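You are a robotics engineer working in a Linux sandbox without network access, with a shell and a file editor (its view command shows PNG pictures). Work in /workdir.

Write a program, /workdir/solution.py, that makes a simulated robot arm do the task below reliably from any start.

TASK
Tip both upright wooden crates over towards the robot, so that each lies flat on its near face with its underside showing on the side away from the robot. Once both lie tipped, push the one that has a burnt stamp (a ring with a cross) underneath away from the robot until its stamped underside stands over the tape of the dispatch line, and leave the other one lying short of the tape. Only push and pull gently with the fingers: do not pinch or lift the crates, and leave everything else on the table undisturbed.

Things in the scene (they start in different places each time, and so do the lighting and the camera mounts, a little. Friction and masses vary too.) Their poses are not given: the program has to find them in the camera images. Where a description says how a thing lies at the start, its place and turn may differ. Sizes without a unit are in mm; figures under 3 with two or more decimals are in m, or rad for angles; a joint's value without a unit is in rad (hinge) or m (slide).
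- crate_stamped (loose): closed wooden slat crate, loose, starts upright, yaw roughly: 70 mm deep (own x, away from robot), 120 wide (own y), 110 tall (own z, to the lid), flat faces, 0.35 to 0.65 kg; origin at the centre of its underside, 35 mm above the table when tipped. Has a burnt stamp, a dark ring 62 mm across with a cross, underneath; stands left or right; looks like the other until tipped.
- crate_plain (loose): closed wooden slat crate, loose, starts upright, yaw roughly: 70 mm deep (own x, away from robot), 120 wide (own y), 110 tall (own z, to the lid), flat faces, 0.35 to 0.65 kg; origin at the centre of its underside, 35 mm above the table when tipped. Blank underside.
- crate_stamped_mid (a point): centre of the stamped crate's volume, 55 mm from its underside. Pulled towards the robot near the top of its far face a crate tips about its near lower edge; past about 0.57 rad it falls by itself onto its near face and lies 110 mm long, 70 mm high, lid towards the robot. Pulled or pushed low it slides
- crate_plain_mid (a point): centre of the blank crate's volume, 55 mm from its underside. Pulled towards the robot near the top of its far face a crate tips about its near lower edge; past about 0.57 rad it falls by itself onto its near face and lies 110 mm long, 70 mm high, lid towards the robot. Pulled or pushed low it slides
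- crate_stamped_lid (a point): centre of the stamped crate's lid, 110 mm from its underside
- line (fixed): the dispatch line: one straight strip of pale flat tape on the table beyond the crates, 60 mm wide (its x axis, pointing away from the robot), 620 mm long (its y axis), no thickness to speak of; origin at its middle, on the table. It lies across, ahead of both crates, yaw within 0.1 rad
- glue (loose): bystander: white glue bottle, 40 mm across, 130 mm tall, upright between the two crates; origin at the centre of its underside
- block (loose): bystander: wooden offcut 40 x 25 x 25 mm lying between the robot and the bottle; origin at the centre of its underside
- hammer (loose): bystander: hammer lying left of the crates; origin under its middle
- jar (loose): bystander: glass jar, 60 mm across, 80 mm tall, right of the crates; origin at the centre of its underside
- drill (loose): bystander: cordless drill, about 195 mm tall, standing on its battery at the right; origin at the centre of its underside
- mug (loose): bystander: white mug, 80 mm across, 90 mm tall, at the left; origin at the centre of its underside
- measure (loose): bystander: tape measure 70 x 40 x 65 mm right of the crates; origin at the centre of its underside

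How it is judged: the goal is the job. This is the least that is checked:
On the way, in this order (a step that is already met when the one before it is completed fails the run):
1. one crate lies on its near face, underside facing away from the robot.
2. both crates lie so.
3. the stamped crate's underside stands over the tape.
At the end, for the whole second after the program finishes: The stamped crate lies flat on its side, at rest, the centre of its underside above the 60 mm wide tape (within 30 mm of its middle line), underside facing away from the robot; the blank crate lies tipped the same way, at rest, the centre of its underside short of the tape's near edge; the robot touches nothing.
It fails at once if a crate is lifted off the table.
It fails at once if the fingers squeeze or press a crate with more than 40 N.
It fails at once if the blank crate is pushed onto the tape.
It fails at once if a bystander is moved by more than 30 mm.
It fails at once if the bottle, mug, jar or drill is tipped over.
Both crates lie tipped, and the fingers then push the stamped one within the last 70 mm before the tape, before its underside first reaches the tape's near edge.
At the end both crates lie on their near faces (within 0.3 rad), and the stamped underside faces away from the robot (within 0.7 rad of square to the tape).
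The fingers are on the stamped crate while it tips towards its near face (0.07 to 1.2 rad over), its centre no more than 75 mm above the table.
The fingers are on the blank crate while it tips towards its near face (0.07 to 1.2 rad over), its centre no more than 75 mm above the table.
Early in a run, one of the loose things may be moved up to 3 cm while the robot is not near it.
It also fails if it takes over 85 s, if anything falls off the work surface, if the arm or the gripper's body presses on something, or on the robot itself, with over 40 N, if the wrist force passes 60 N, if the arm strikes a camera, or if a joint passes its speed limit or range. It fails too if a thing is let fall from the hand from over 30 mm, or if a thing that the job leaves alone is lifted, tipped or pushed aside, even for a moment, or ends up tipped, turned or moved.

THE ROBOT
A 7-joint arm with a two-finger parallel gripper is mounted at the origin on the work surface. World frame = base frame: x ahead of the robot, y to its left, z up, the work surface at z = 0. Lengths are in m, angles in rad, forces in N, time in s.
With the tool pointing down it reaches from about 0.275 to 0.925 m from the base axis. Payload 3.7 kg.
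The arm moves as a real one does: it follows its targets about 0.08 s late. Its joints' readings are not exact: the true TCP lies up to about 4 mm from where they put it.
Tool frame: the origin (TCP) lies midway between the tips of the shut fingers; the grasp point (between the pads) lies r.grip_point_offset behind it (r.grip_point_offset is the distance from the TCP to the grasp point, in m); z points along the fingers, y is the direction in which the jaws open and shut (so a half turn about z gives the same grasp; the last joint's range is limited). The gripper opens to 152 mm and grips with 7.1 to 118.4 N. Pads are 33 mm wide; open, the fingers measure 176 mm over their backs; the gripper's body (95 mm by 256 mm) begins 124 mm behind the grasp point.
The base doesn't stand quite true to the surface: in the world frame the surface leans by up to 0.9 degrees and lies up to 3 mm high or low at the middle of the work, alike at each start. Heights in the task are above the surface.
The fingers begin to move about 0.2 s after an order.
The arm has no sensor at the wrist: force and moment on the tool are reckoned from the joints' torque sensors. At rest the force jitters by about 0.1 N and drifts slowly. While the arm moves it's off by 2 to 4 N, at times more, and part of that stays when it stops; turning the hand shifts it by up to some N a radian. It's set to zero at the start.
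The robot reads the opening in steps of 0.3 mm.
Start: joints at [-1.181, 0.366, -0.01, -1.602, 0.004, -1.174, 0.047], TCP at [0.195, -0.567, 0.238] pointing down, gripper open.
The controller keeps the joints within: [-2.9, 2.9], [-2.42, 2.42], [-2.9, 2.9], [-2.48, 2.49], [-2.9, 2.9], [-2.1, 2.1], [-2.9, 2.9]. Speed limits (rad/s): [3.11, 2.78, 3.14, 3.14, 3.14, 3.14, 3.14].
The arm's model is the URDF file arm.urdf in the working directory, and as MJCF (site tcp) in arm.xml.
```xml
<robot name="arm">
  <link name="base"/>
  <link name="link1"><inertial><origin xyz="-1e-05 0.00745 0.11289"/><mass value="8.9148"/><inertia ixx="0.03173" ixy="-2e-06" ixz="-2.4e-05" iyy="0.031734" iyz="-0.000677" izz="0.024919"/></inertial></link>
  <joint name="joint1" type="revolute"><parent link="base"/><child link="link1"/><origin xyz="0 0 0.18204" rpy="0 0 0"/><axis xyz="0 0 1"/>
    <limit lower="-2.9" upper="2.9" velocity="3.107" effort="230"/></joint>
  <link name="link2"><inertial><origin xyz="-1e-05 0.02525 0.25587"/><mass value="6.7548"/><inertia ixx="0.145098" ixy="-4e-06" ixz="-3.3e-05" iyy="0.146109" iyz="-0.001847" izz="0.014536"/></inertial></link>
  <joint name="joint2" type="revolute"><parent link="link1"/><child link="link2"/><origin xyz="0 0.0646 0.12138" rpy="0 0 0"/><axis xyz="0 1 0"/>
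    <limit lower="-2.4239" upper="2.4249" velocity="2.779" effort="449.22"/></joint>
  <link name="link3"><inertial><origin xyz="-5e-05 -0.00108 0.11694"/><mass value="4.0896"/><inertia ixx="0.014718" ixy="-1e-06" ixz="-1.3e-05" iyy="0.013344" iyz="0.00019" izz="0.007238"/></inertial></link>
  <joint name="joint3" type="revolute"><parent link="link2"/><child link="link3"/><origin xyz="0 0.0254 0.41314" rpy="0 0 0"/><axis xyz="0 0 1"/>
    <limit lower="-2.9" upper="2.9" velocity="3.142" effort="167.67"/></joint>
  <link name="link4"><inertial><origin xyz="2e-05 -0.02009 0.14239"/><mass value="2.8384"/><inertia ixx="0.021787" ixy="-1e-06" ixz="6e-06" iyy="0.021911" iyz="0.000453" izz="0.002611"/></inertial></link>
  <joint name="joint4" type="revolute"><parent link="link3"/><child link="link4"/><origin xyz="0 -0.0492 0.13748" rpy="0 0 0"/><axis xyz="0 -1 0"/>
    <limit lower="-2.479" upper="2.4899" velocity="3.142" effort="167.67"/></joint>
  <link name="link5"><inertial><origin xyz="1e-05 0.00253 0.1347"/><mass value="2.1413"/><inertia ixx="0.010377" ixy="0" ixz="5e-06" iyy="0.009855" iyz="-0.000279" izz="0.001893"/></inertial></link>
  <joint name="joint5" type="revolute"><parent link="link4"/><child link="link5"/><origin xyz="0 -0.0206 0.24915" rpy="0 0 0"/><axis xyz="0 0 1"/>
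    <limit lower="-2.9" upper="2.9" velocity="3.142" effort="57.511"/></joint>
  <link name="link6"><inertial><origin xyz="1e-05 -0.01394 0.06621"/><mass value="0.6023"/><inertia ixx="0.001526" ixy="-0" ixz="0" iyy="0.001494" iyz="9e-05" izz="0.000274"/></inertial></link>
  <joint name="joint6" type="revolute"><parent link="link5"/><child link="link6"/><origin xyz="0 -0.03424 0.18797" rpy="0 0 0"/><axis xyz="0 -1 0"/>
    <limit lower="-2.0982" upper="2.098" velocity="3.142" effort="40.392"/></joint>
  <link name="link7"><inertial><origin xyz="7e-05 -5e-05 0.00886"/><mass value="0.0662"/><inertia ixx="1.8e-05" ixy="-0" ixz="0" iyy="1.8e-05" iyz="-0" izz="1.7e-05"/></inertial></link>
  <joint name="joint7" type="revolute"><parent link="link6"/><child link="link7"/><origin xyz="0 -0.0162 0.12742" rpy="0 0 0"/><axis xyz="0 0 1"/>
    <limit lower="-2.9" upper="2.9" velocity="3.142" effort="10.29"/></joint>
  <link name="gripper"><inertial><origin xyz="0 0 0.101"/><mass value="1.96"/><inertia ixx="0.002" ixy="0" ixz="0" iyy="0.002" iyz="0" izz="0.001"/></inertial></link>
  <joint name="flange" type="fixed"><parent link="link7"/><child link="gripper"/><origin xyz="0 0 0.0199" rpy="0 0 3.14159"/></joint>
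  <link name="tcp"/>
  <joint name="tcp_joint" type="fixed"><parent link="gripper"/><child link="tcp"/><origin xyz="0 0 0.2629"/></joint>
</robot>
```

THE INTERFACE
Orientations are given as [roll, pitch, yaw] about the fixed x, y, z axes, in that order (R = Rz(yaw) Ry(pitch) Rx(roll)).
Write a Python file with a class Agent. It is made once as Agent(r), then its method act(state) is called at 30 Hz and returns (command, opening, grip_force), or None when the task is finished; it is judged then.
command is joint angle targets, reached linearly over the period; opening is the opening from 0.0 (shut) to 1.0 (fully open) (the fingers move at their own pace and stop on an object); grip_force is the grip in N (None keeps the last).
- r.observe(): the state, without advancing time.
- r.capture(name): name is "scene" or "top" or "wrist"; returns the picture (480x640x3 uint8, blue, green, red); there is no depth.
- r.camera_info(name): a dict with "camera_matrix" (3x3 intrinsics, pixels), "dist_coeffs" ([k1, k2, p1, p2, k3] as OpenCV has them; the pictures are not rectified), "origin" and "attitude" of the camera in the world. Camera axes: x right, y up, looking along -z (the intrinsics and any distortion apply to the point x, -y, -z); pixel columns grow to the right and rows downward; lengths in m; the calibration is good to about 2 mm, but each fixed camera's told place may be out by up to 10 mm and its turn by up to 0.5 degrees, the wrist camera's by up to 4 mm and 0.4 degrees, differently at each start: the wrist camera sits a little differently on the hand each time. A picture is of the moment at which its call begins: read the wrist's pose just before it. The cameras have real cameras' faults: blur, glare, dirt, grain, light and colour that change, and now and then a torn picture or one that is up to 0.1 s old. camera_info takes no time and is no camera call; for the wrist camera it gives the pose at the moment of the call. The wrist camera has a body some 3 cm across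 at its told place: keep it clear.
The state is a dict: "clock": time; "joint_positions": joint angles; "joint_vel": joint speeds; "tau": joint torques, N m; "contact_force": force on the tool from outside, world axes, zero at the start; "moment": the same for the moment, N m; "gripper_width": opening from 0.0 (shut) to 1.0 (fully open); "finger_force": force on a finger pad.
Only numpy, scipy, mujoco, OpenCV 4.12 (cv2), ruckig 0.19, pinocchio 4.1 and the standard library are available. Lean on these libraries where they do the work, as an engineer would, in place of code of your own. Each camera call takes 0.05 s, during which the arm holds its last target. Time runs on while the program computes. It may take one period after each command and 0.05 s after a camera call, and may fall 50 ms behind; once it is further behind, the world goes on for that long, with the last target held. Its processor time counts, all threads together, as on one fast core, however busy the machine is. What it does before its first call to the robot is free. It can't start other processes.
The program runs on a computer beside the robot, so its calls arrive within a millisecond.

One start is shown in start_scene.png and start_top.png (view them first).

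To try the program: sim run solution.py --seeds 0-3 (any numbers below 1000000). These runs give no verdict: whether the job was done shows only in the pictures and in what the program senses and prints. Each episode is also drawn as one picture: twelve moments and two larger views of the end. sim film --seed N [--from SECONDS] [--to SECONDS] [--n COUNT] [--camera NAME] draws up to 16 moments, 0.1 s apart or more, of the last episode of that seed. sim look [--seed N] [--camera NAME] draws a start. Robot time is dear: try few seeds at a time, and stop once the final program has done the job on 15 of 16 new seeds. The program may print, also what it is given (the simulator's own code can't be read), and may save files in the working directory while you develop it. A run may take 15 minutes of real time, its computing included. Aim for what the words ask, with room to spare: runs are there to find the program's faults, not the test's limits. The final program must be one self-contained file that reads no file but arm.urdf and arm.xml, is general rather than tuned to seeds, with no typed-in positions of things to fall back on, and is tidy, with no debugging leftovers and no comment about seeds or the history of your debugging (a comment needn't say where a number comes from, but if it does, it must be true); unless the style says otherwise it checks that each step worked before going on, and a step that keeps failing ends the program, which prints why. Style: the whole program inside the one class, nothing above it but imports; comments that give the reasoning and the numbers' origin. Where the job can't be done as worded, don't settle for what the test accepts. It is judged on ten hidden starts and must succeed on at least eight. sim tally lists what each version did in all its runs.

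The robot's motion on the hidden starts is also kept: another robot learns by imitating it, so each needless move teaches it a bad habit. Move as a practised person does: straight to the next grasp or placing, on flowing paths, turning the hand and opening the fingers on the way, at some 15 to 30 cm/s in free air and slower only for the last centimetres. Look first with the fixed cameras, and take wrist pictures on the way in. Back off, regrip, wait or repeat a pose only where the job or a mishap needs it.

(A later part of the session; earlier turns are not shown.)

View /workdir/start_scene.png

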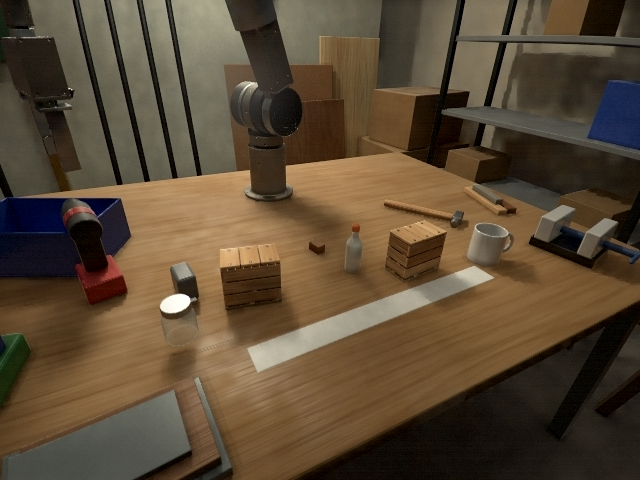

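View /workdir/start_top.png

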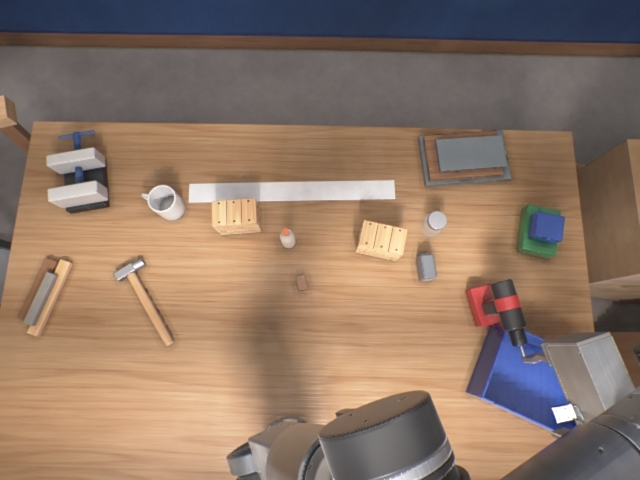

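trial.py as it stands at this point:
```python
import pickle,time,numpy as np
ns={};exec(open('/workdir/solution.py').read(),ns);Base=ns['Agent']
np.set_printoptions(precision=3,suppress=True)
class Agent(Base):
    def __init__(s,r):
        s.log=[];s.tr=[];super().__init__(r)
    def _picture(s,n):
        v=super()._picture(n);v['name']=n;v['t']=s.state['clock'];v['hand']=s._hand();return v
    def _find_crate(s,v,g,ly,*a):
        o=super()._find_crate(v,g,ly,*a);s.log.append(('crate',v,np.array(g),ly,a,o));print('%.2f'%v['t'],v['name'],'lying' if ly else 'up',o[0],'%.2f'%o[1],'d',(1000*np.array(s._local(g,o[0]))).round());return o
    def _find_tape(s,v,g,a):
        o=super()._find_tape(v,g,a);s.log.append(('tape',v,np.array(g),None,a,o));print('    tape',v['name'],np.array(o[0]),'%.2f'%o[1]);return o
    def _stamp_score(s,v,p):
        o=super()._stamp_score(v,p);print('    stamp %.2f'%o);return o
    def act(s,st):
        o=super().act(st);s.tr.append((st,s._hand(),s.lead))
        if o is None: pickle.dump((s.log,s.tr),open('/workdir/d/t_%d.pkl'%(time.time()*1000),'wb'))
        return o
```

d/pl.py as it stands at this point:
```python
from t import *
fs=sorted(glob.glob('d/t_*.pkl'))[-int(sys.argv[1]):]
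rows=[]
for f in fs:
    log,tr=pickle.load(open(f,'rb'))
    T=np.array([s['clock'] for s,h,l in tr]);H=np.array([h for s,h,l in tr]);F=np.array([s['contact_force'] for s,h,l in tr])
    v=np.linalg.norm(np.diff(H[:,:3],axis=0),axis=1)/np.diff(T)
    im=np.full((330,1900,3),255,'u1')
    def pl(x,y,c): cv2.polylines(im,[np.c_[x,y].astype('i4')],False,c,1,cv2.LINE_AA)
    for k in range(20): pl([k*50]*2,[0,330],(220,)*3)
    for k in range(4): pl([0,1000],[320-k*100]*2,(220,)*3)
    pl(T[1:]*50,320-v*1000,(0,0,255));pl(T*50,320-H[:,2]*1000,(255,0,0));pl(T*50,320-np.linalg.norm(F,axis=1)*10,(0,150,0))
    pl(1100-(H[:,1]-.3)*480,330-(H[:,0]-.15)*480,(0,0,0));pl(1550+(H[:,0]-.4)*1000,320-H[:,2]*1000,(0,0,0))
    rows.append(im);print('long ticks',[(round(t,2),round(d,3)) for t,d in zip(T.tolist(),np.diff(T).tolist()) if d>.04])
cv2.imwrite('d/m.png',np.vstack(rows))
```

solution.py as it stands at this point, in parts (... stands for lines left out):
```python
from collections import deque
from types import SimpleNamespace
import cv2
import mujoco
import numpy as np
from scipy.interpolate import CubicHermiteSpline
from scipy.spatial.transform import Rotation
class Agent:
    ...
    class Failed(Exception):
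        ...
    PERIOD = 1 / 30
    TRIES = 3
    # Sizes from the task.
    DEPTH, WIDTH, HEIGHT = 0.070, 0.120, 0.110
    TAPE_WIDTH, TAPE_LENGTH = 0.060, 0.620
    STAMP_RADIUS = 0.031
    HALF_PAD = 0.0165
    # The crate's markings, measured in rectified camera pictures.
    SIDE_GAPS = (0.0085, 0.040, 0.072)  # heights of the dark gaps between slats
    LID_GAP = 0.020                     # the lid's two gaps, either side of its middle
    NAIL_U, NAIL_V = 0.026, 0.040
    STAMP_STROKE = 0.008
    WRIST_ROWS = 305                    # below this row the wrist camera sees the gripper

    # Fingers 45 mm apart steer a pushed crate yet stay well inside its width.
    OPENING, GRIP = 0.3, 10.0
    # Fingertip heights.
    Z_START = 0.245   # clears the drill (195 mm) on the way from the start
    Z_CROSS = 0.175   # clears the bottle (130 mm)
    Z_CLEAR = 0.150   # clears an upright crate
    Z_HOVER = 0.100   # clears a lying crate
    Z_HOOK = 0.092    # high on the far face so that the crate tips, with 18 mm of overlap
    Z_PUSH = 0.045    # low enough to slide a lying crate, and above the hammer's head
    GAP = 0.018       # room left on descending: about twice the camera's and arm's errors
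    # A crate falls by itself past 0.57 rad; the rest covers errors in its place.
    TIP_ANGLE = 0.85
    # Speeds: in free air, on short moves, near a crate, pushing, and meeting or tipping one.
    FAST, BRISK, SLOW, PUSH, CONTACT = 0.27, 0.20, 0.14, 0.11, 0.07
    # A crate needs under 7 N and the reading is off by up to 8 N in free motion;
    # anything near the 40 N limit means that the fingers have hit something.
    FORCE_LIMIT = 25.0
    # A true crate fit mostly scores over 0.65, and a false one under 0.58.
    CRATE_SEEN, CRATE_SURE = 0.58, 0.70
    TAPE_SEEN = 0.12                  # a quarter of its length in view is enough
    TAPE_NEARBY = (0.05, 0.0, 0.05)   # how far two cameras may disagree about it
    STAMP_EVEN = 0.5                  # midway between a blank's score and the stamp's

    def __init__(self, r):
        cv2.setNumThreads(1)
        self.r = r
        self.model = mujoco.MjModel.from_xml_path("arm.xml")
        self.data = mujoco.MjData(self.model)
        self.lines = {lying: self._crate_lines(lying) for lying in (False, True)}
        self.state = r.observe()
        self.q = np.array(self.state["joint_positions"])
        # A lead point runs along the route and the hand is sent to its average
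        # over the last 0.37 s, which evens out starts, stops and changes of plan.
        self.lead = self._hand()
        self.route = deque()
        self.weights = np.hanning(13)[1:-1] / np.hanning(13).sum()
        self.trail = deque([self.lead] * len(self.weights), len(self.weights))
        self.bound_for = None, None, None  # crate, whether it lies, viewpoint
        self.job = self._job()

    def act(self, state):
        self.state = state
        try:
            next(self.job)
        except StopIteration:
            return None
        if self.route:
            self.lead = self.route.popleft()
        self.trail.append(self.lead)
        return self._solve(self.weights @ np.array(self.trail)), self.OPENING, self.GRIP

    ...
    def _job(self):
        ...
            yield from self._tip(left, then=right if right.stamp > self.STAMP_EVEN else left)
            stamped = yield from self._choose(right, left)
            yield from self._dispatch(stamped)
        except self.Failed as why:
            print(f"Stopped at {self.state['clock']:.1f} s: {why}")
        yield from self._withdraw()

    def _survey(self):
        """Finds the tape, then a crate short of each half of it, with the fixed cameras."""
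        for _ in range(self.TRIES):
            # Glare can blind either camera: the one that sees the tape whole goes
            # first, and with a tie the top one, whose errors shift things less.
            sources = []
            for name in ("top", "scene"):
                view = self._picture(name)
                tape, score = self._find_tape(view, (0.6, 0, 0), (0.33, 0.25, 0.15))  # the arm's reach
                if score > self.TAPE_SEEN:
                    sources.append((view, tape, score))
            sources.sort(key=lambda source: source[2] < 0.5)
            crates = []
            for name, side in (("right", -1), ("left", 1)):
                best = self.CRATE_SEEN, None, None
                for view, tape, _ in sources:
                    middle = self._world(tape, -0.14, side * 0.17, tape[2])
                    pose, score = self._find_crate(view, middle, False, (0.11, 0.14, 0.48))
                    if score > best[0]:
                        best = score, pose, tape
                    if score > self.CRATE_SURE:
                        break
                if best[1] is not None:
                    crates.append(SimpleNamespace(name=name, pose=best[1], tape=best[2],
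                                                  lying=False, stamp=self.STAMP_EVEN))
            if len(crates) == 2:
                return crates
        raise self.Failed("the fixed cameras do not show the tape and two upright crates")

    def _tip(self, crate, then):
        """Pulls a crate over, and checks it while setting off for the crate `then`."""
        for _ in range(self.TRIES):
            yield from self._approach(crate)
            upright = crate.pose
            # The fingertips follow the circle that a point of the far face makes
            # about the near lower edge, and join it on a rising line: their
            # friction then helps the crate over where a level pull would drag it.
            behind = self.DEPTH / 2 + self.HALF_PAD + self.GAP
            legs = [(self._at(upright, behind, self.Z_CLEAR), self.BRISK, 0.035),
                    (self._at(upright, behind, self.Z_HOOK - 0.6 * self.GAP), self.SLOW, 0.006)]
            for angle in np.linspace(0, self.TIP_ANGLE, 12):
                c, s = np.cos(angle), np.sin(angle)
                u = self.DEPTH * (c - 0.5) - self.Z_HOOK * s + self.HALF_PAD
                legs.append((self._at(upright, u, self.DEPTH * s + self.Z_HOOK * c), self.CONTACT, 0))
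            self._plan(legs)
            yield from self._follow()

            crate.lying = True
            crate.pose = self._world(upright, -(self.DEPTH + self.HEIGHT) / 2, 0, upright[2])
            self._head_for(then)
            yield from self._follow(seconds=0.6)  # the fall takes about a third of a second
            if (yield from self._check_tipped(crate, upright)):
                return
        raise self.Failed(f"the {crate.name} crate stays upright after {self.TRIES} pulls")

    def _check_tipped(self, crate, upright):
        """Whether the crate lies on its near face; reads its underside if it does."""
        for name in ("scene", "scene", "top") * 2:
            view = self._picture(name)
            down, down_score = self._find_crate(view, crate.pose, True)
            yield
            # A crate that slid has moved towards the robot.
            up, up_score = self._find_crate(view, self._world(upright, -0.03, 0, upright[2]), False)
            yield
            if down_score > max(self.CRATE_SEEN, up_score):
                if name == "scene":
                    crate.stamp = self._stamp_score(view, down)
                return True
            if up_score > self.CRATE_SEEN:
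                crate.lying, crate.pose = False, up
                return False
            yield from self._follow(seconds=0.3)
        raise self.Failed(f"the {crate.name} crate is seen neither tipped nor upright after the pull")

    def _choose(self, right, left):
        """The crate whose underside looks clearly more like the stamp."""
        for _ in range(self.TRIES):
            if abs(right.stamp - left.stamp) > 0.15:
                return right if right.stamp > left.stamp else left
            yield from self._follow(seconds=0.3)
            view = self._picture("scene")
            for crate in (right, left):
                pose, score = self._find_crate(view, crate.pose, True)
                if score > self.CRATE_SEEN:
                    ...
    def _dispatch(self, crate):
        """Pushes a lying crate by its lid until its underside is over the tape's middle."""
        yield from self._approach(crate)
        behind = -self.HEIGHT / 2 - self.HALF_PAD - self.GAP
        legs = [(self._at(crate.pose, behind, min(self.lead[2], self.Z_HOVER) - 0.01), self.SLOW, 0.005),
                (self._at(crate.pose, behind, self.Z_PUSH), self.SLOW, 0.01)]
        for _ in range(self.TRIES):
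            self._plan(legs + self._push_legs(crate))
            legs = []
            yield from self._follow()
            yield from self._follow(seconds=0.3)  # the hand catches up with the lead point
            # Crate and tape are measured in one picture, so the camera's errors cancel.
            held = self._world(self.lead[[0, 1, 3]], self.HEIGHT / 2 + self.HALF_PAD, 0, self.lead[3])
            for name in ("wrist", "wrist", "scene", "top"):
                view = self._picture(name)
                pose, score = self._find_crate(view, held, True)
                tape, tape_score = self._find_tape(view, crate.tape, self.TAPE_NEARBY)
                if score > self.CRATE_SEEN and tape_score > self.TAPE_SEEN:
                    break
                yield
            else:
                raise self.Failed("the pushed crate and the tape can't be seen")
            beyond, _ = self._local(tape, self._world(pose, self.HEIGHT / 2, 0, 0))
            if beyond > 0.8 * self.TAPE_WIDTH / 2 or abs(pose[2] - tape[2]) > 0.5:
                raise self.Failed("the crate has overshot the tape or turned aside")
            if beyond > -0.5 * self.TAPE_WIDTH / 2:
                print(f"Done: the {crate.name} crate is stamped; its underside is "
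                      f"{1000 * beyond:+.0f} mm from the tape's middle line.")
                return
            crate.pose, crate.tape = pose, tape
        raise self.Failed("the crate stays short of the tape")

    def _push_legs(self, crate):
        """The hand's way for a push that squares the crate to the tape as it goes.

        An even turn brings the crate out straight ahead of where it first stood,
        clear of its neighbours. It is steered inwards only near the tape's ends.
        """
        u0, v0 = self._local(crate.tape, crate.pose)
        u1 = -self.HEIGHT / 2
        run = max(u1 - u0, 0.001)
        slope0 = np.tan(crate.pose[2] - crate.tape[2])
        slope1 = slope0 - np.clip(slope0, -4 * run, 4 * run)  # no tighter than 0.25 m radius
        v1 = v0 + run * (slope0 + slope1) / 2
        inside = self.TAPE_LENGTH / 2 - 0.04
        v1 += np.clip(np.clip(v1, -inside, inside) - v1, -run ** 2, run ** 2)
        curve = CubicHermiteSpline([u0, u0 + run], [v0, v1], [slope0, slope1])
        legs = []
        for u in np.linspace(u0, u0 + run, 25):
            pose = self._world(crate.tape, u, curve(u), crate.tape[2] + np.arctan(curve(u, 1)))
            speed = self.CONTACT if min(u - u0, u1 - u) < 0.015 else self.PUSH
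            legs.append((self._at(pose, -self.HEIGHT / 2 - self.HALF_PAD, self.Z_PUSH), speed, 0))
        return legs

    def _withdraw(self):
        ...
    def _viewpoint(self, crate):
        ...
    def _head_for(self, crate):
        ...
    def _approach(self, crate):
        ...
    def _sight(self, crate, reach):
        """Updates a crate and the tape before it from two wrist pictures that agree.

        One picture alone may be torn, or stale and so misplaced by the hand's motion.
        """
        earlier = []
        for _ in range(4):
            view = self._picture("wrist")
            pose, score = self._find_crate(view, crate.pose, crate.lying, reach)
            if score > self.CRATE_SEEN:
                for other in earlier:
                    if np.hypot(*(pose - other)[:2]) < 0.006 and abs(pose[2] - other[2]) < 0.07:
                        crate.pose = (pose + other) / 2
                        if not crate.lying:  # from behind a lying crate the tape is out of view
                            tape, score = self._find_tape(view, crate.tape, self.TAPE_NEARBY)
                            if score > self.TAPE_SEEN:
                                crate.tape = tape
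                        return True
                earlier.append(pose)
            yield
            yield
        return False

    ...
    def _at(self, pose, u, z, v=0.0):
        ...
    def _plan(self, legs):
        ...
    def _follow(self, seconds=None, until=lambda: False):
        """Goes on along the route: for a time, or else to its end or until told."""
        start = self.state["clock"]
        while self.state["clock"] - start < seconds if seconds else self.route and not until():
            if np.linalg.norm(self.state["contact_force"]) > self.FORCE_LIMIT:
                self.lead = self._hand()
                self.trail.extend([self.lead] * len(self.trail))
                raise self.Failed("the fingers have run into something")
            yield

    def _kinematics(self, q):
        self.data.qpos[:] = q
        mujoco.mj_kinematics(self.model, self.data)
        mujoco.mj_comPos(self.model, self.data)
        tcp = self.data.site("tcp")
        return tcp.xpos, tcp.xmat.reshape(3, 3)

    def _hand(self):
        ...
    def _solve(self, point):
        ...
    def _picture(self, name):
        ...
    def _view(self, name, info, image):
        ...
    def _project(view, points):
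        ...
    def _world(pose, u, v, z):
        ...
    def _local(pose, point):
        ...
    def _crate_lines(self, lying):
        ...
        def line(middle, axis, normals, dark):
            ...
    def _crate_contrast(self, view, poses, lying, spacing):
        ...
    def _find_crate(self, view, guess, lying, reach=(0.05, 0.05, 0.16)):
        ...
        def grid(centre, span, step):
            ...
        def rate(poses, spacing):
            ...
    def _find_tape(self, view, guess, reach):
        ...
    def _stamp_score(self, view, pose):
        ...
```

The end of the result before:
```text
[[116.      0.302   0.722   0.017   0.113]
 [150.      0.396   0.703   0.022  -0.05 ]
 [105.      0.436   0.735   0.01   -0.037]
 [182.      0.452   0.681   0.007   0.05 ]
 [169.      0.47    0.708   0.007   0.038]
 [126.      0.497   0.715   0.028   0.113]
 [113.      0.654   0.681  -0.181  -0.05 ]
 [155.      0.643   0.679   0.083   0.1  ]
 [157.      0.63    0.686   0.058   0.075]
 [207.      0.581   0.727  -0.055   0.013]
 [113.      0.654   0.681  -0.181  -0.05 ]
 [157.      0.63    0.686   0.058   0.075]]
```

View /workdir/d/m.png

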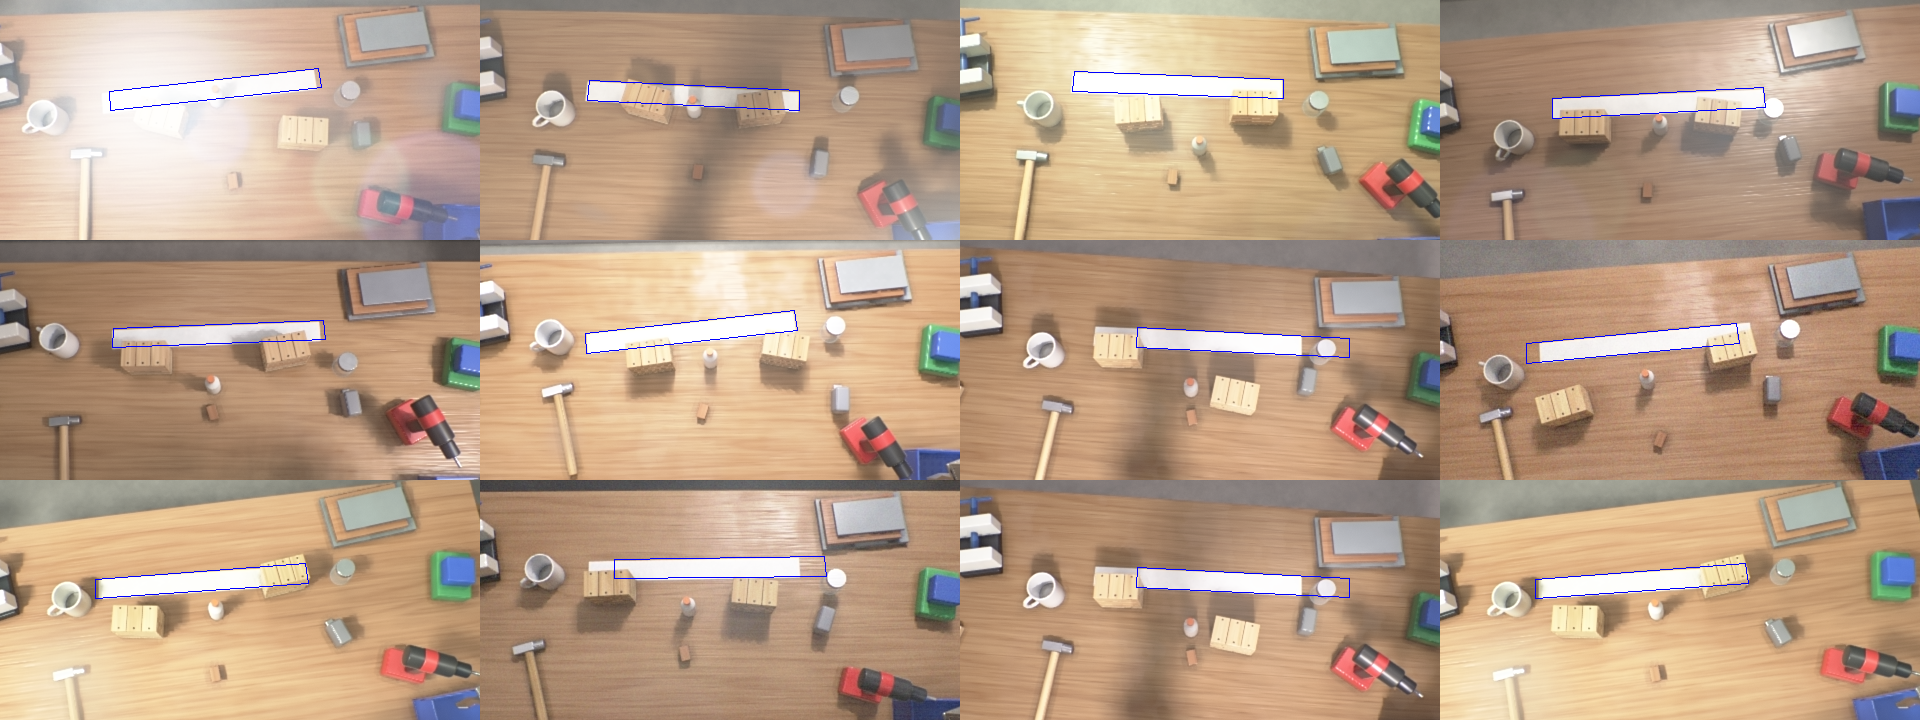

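```bash
cd /workdir; python3 - <<'E'
s=open('solution.py').read()
a=s.index('    def _survey');b=s.index('    def _check_tipped')
s=s[:a]+'''    def _survey(self):
        """Finds the tape, then a crate short of each half of it, with the fixed cameras."""
        for _ in range(self.TRIES):
            # Glare can blind either camera. Otherwise the scene camera is better for
            # the tape, whose ends the crates may hide from above, and the top one
            # for the crates, as its errors shift them less.
            top, scene = self._picture("top"), self._picture("scene")
            within_reach = (0.6, 0, 0), (0.33, 0.25, 0.15)
            tape, score = self._find_tape(scene, *within_reach)
            if score < self.TAPE_WHOLE:
                tape, score = max((tape, score), self._find_tape(top, *within_reach), key=lambda fit: fit[1])
            if score < self.TAPE_SEEN:
                continue
            crates = []
            for name, side in (("right", -1), ("left", 1)):
                region = self._world(tape, -0.135, side * 0.17, tape[2]), False, (0.125, 0.14, 0.48)
                pose, score = self._find_crate(top, *region)
                if score < self.CRATE_SURE:
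                    pose, score = max((pose, score), self._find_crate(scene, *region), key=lambda fit: fit[1])
                if score > self.CRATE_SEEN:
                    crates.append(SimpleNamespace(name=name, pose=pose, lying=False, in_scene=None,
                                                  tape=tape, tape_measured=False, stamp=self.STAMP_EVEN))
            if len(crates) == 2:
                return crates
        raise self.Failed("the fixed cameras do not show the tape and two upright crates")

    def _tip(self, crate, then):
        """Pulls a crate over, and checks it while setting off for the crate `then`."""
        for _ in range(self.TRIES):
            yield from self._approach(crate)
            self._plan(self._pull_legs(crate.pose, self.Z_CLEAR))
            yield from self._follow(until=lambda: self._hand()[2] < self.Z_LAST_LOOK)
            if not self._keep_up_with(crate):
                continue
            yield from self._follow()

            upright = crate.pose
            crate.lying = True
            crate.pose = self._world(upright, -(self.DEPTH + self.HEIGHT) / 2, 0, upright[2])
            self._head_for(then)
            yield from self._follow(seconds=0.6)  # the fall takes about a third of a second
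            if (yield from self._check_tipped(crate, upright)):
                return
        raise self.Failed(f"the {crate.name} crate is still upright after {self.TRIES} tries")

    def _pull_legs(self, pose, height):
        """The hand's way down behind an upright crate from `height`, and over with it.

        The fingertips follow the circle that a point of the far face makes about
        the near lower edge, and join it on a rising line: their friction then
        helps the crate over where a level pull would drag it.
        """
        behind = self.DEPTH / 2 + self.HALF_PAD + self.GAP
        legs = [(self._at(pose, behind, height), self.BRISK, 0.9 * (height - self.HEIGHT)),
                (self._at(pose, behind, self.Z_HOOK - 0.6 * self.GAP), self.SLOW, 0.006)]
        for angle in np.linspace(0, self.TIP_ANGLE, 12):
            c, s = np.cos(angle), np.sin(angle)
            u = self.DEPTH * (c - 0.5) - self.Z_HOOK * s + self.HALF_PAD
            legs.append((self._at(pose, u, self.DEPTH * s + self.Z_HOOK * c), self.CONTACT, 0))
        return legs

    def _keep_up_with(self, crate):
        """Amends the pull if the crate has been moved since the wrist camera saw it.

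        The wrist camera has lost it by now, so the scene camera is compared with
        its own earlier sighting. Returns False if the crate must be looked at anew.
        """
        before, before_score = crate.in_scene
        now, score = self._find_crate(self._picture("scene"), before, False, (0.035, 0.035, 0.08))
        if min(before_score, score) < self.CRATE_SEEN or np.hypot(*(now - before)[:2]) < 0.007:
            return True
        self._halt(self._target())
        if min(before_score, score) < self.CRATE_SURE:
            return False
        crate.pose = crate.pose + now - before
        self._plan(self._pull_legs(crate.pose, self.Z_CLEAR))
        return True

'''+s[b:]
s=s.replace('''            crate.pose, crate.tape = pose, tape
        raise''','''            # The fingers are on the lid, which says where the arm has both of them.
            crate.pose, crate.tape, crate.tape_measured = held, tape + held - pose, True
        raise''')
s=s.replace('''        u1 = -self.HEIGHT / 2
        run''','''        # A tape known only from a fixed camera may be 40 mm nearer: stop short and look.
        u1 = -self.HEIGHT / 2 - (0 if crate.tape_measured else 0.04)
        run''')
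s=s.replace('''                                crate.tape = tape
                        return True
                earlier.append(pose)
            yield
            yield
''','''                                crate.tape, crate.tape_measured = tape, True
                        return True
                earlier.append(pose)
                if not crate.lying:
                    # Taken between the two, this shows the crate where they agree it is.
                    yield
                    crate.in_scene = self._find_crate(self._picture("scene"), pose, False)
            yield
            yield
''')
s=s.replace('''                self.lead = self._hand()
                self.trail.extend([self.lead] * len(self.trail))
''','''                self._halt(self._hand())
''')
s=s.replace('''    def _kinematics(self, q):''','''    def _target(self):
        return self.weights @ np.array(self.trail)

    def _halt(self, point):
        """Drops the route and holds the hand at a point."""
        self.route.clear()
        self.lead = point
        self.trail.extend([point] * len(self.trail))

    def _kinematics(self, q):''')
s=s.replace("self._solve(self.weights @ np.array(self.trail))","self._solve(self._target())")
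s=s.replace("    Z_HOVER =","    Z_LAST_LOOK = 0.135  # the hand can still stop above the lid from here\n    Z_HOVER =")
s=s.replace("GAP = 0.018 ","GAP = 0.020 ")
s=s.replace("    TAPE_SEEN = 0.12                  # a quarter of its length in view is enough\n","    TAPE_SEEN, TAPE_WHOLE = 0.12, 0.6  # a part of its length in view, and all of it\n").replace("TAPE_NEARBY = (0.05, 0.0, 0.05)","TAPE_NEARBY = (0.06, 0.0, 0.05)")
s=s.replace("self._plan(self._pull_legs(crate.pose, self.Z_CLEAR))","self._plan(self._pull_legs(crate.pose))").replace("def _pull_legs(self, pose, height)","def _pull_legs(self, pose)").replace(" from `height`,",",").replace("(self._at(pose, behind, height), self.BRISK, 0.9 * (height - self.HEIGHT))","(self._at(pose, behind, min(self.Z_CLEAR, self.lead[2] + 0.01)), self.BRISK, 0.03)")
open('solution.py','w').write(s)
E
grep -n "Z_CLEAR, self.lead" solution.py
```

```text
161:        legs = [(self._at(pose, behind, min(self.Z_CLEAR, self.lead[2] + 0.01)), self.BRISK, 0.03),
```

```bash
cd /workdir; sim run trial.py --seeds 0,11,116,157,178 | grep -v "^  printed"; sim tally | tail -2; python3 d/pl.py 5
```

View /workdir/d/m.png

```text
seed 0: ran (22.32 s, 0.42 s of it while the program computed)
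  peaks (forces smoothed over 0.04 s; joint_speed as a share of its limit): {'wrist_N': 4.85, 'joint_speed': 0.25}
        tape scene [ 0.713 -0.02  -0.1  ] 0.70
    0.00 top up [ 0.584 -0.185  0.017] 0.93 d [24. -7.]
    0.00 top up [ 0.653  0.168 -0.34 ] 0.83 d [57. 11.]
    2.55 wrist up [ 0.577 -0.181  0.028] 0.81 d [-7.  4.]
    2.63 scene up [ 0.565 -0.184 -0.015] 0.78 d [-13.  -3.]
    2.75 wrist up [ 0.576 -0.182  0.017] 0.94 d [-8.  3.]
        tape wrist [ 0.716 -0.021 -0.075] 0.50
    3.70 scene up [ 0.574 -0.171 -0.004] 0.67 d [ 9. 13.]
    5.02 wrist up [ 0.588 -0.17   0.007] 0.64 d [11. 12.]
    5.10 scene up [ 0.574 -0.17  -0.009] 0.76 d [-13.  -1.]
    5.22 wrist up [ 0.588 -0.169 -0.02 ] 0.55 d [11. 13.]
    5.33 wrist up [ 0.587 -0.169 -0.047] 0.48 d [10. 13.]
    5.45 wrist up [ 0.59  -0.168 -0.111] 0.46 d [14. 13.]
    6.97 wrist up [ 0.586 -0.169  0.023] 0.94 d [ 9. 13.]
    7.05 scene up [ 0.574 -0.171 -0.004] 0.78 d [-12.  -2.]
    7.17 wrist up [ 0.586 -0.169  0.023] 0.94 d [ 9. 13.]
        tape wrist [ 0.713 -0.02  -0.062] 0.33
    8.42 scene up [ 0.574 -0.171 -0.004] 0.69 d [0. 0.]
    10.97 scene lying [ 0.479 -0.171 -0.015] 0.76 d [-17.   0.]
    10.97 scene up [ 0.553 -0.197 -0.004] 0.49 d [ -3. -28.]
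        stamp 0.86
    11.95 wrist up [ 0.645  0.173 -0.34 ] 0.73 d [-9.  3.]
    12.03 scene up [ 0.634  0.177 -0.351] 0.72 d [-12.  -0.]
    12.15 wrist up [ 0.644  0.172 -0.34 ] 0.93 d [-10.   1.]
        tape wrist [ 0.721 -0.021 -0.087] 0.72
    12.97 scene up [ 0.633  0.178 -0.367] 0.68 d [-1.  0.]
    15.52 scene lying [ 0.544  0.211 -0.367] 0.69 d [-18.   3.]
    15.52 scene up [ 0.61   0.153 -0.329] 0.49 d [  3. -30.]
        stamp 0.14
    16.80 wrist lying [ 0.495 -0.17   0.023] 0.90 d [-1.  1.]
    16.92 wrist lying [ 0.495 -0.17   0.023] 0.92 d [-1.  1.]
    19.83 wrist lying [ 0.645 -0.17  -0.062] 0.83 d [-3.  2.]
        tape wrist [ 0.716 -0.021 -0.087] 0.43
    Done: the right crate is stamped; its underside is -2 mm from the tape's middle line.
seed 11: ran (18.22 s, 0.72 s of it while the program computed)
  peaks (forces smoothed over 0.04 s; joint_speed as a share of its limit): {'wrist_N': 4.62, 'joint_speed': 0.18}
        tape scene [ 0.695 -0.017 -0.087] 0.83
    0.00 top up [ 0.46  -0.29   0.083] 0.46 d [ -75. -122.]
    0.00 scene up [ 0.593 -0.194 -0.114] 0.90 d [ 49. -15.]
    0.00 top up [ 0.51   0.241 -0.023] 0.84 d [-72.  72.]
    2.86 wrist up [ 0.595 -0.183 -0.098] 0.77 d [ 1. 12.]
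    2.94 scene up [ 0.594 -0.194 -0.125] 0.85 d [ -1. -12.]
    3.06 wrist up [ 0.592 -0.185 -0.098] 0.91 d [-2.  9.]
        tape wrist [ 0.692 -0.017 -0.087] 0.59
    4.04 scene up [ 0.594 -0.194 -0.125] 0.73 d [0. 0.]
    6.59 scene lying [ 0.499 -0.184 -0.098] 0.79 d [-4. -9.]
    6.59 scene up [ 0.614 -0.204 -0.125] 0.50 d [ 53. -18.]
        stamp 0.22
    7.84 wrist up [0.525 0.228 0.003] 0.70 d [ 15. -13.]
    7.92 scene up [ 0.526  0.21  -0.05 ] 0.71 d [  1. -18.]
    8.04 wrist up [ 0.524  0.223 -0.023] 0.92 d [ 14. -18.]
        tape wrist [ 0.689 -0.017 -0.05 ] 0.40
    8.96 scene up [ 0.525  0.21  -0.034] 0.67 d [-1.  0.]
    11.51 scene lying [ 0.43   0.211 -0.01 ] 0.64 d [ -4. -15.]
    11.51 scene up [ 0.461  0.2   -0.117] 0.45 d [-33. -26.]
        stamp 0.86
    11.69 wrist lying [ 0.429  0.225 -0.021] 0.83 d [-5. -2.]
    11.81 wrist lying [ 0.429  0.225 -0.021] 0.91 d [-5. -1.]
    15.03 wrist lying [ 0.642  0.219 -0.05 ] 0.81 d [-4.  1.]
        tape wrist [ 0.695 -0.018 -0.1  ] 0.29
    15.74 wrist lying [ 0.663  0.215 -0.1  ] 0.81 d [-4. -1.]
        tape wrist [ 0.696 -0.019 -0.1  ] 0.37
    Done: the left crate is stamped; its underside is -1 mm from the tape's middle line.
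seed 116: ran (18.02 s, 0.44 s of it while the program computed)
  peaks (forces smoothed over 0.04 s; joint_speed as a share of its limit): {'wrist_N': 6.78, 'joint_speed': 0.22}
        tape scene [0.704 0.012 0.088] 0.74
    0.00 top up [ 0.549 -0.22  -0.099] 0.93 d [-40. -48.]
    0.00 top up [ 0.604  0.156 -0.27 ] 0.78 d [ 48. -18.]
    2.41 wrist up [ 0.558 -0.201 -0.099] 0.86 d [ 8. 20.]
    2.49 scene up [ 0.556 -0.206 -0.115] 0.81 d [-2. -5.]
    2.61 wrist up [ 0.559 -0.2   -0.088] 0.94 d [ 8. 21.]
        tape wrist [0.704 0.012 0.088] 0.38
    3.66 scene up [ 0.556 -0.205 -0.099] 0.74 d [-0.  1.]
    6.21 scene lying [ 0.464 -0.194 -0.094] 0.73 d [-4. -3.]
    6.21 scene up [ 0.497 -0.207 -0.104] 0.53 d [-31. -13.]
        stamp 0.80
    7.19 wrist up [ 0.617  0.155 -0.27 ] 0.68 d [13.  3.]
    7.28 scene up [ 0.615  0.141 -0.286] 0.67 d [  2. -14.]
    7.39 wrist up [ 0.615  0.153 -0.27 ] 0.91 d [11.  0.]
        tape wrist [0.704 0.012 0.088] 0.46
    8.31 scene up [ 0.614  0.143 -0.296] 0.62 d [-1.  2.]
    10.86 scene lying [ 0.526  0.167 -0.28 ] 0.70 d [ -0. -12.]
    10.86 scene up [ 0.559  0.144 -0.174] 0.48 d [-22. -25.]
        stamp 0.16
    12.11 wrist lying [ 0.466 -0.188 -0.094] 0.90 d [-3.  3.]
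    12.22 wrist lying [ 0.466 -0.19  -0.094] 0.92 d [-3.  2.]
    15.54 wrist lying [ 0.669 -0.189  0.088] 0.81 d [3. 1.]
        tape wrist [0.707 0.012 0.1  ] 0.35
    Done: the right crate is stamped; its underside is -3 mm from the tape's middle line.
seed 157: ran (17.63 s, 0.42 s of it while the program computed)
  peaks (forces smoothed over 0.04 s; joint_speed as a share of its limit): {'wrist_N': 4.76, 'joint_speed': 0.21}
        tape scene [ 0.7   0.01 -0.05] 0.65
    0.00 top up [ 0.672 -0.221  0.099] 0.84 d [119. -62.]
    0.00 top up [ 0.592  0.197 -0.157] 0.94 d [18. 12.]
    2.75 wrist up [ 0.673 -0.202  0.126] 0.86 d [ 3. 18.]
    2.83 scene up [ 0.669 -0.209  0.126] 0.85 d [-5. -7.]
    2.95 wrist up [ 0.674 -0.202  0.126] 0.91 d [ 4. 18.]
        tape wrist [ 0.703  0.01  -0.062] 0.35
    3.97 scene up [ 0.684 -0.218  0.126] 0.78 d [ 13. -11.]
    6.82 scene lying [ 0.595 -0.23   0.126] 0.77 d [-5. -7.]
    6.82 scene up [ 0.625 -0.23   0.11 ] 0.50 d [-35. -11.]
        stamp 0.83
    8.07 wrist up [ 0.594  0.214 -0.141] 0.74 d [-1. 17.]
    8.15 scene up [ 0.586  0.208 -0.167] 0.74 d [-7. -7.]
    8.27 wrist up [ 0.594  0.215 -0.13 ] 0.88 d [-1. 18.]
        tape wrist [ 0.706  0.01  -0.037] 0.75
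    9.12 scene up [ 0.586  0.208 -0.151] 0.66 d [0. 0.]
    11.70 scene lying [ 0.495  0.22  -0.135] 0.72 d [-9. -8.]
    11.70 scene up [ 0.529  0.207 -0.162] 0.58 d [-33. -17.]
        stamp 0.21
    13.15 wrist lying [ 0.6   -0.222  0.126] 0.86 d [1. 1.]
    13.27 wrist lying [ 0.6   -0.221  0.126] 0.87 d [1. 1.]
    15.15 wrist lying [ 0.633 -0.217 -0.004] 0.81 d [-1.  3.]
        tape wrist [ 0.7    0.01  -0.037] 0.37
    Done: the right crate is stamped; its underside is -4 mm from the tape's middle line.
seed 178: ran (18.77 s, 0.42 s of it while the program computed)
  peaks (forces smoothed over 0.04 s; joint_speed as a share of its limit): {'wrist_N': 4.53, 'joint_speed': 0.2}
        tape scene [ 0.731 -0.038  0.05 ] 0.83
    0.00 top up [ 0.537 -0.233 -0.067] 0.93 d [-68. -15.]
    0.00 top up [0.545 0.224 0.237] 0.93 d [-38. 101.]
    2.27 wrist up [ 0.551 -0.231 -0.057] 0.83 d [13.  3.]
    2.35 scene up [ 0.547 -0.24  -0.073] 0.84 d [ -3. -10.]
    2.47 wrist up [ 0.568 -0.242 -0.057] 0.91 d [32. -7.]
    2.55 scene up [ 0.566 -0.252 -0.083] 0.83 d [ -2. -11.]
    2.67 wrist up [ 0.569 -0.242 -0.057] 0.91 d [32. -7.]
        tape wrist [ 0.728 -0.039  0.025] 0.27
    3.72 scene up [ 0.566 -0.252 -0.083] 0.69 d [0. 1.]
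    6.27 scene lying [ 0.475 -0.247 -0.099] 0.73 d [ -3. -10.]
    6.27 scene up [ 0.507 -0.251 -0.083] 0.53 d [-32. -12.]
        stamp 0.90
    7.55 wrist up [0.557 0.232 0.247] 0.75 d [13.  5.]
    7.63 scene up [0.556 0.216 0.231] 0.77 d [ -4. -15.]
    7.75 wrist up [0.556 0.23  0.253] 0.92 d [12.  3.]
        tape wrist [ 0.734 -0.038  0.063] 0.60
    8.70 scene up [0.557 0.216 0.231] 0.73 d [1. 0.]
    11.28 scene lying [0.469 0.195 0.239] 0.72 d [ -3. -13.]
    11.28 scene up [0.498 0.188 0.223] 0.51 d [-37. -27.]
        stamp 0.21
    12.82 wrist lying [ 0.479 -0.232 -0.057] 0.88 d [-0.  5.]
    12.94 wrist lying [ 0.479 -0.234 -0.057] 0.91 d [0. 2.]
    16.29 wrist lying [ 0.681 -0.236  0.025] 0.85 d [ 3. -0.]
        tape wrist [ 0.731 -0.038  0.05 ] 0.44
    Done: the right crate is stamped; its underside is -5 mm from the tape's middle line.
seed 0 drawn, picture: /workdir/pics/film_17_0.png
seed 11 drawn, picture: /workdir/pics/film_17_11.png
seed 116 drawn, picture: /workdir/pics/film_17_116.png
seed 157 drawn, picture: /workdir/pics/film_17_157.png
seed 178 drawn, picture: /workdir/pics/film_17_178.png
5 run
version 4, trial.py: 8 runs, on seeds 0-2,11,116,157,178; peak wrist force 7 N, highest fall 3 mm, largest shift of a thing to be left alone 0 mm
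The program as it stands hasn't run.
long ticks [(0.0, 0.55), (2.75, 0.083), (2.83, 0.083), (2.95, 0.083), (3.97, 0.083), (6.82, 0.083), (8.07, 0.083), (8.15, 0.083), (8.27, 0.083), (9.12, 0.083), (11.7, 0.083), (13.15, 0.083), (13.27, 0.083), (15.15, 0.083)]
long ticks [(0.0, 0.575), (2.41, 0.083), (2.49, 0.083), (2.61, 0.083), (3.66, 0.083), (6.21, 0.083), (7.19, 0.083), (7.28, 0.083), (7.39, 0.083), (8.31, 0.083), (10.86, 0.083), (12.11, 0.083), (12.22, 0.083), (15.54, 0.083)]
long ticks [(0.0, 0.858), (2.86, 0.083), (2.94, 0.083), (3.06, 0.083), (4.04, 0.083), (6.59, 0.083), (7.84, 0.083), (7.92, 0.083), (8.04, 0.083), (8.96, 0.083), (11.51, 0.083), (11.69, 0.083), (11.81, 0.083), (15.03, 0.083), (15.74, 0.083)]
long ticks [(0.0, 0.55), (2.55, 0.083), (2.63, 0.083), (2.75, 0.083), (3.7, 0.083), (5.02, 0.083), (5.1, 0.083), (5.22, 0.083), (5.33, 0.083), (5.45, 0.083), (6.97, 0.083), (7.05, 0.083), (7.17, 0.083), (8.42, 0.083), (10.97, 0.083), (11.95, 0.083), (12.03, 0.083), (12.15, 0.083), (12.97, 0.083), (15.52, 0.083), (16.8, 0.083), (16.92, 0.083), (19.83, 0.083)]
long ticks [(0.0, 0.5), (2.27, 0.083), (2.35, 0.083), (2.47, 0.083), (2.55, 0.083), (2.67, 0.083), (3.72, 0.083), (6.27, 0.083), (7.55, 0.083), (7.63, 0.083), (7.75, 0.083), (8.7, 0.083), (11.28, 0.083), (11.37, 0.092), (12.82, 0.083), (12.94, 0.083), (16.29, 0.083)]
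```

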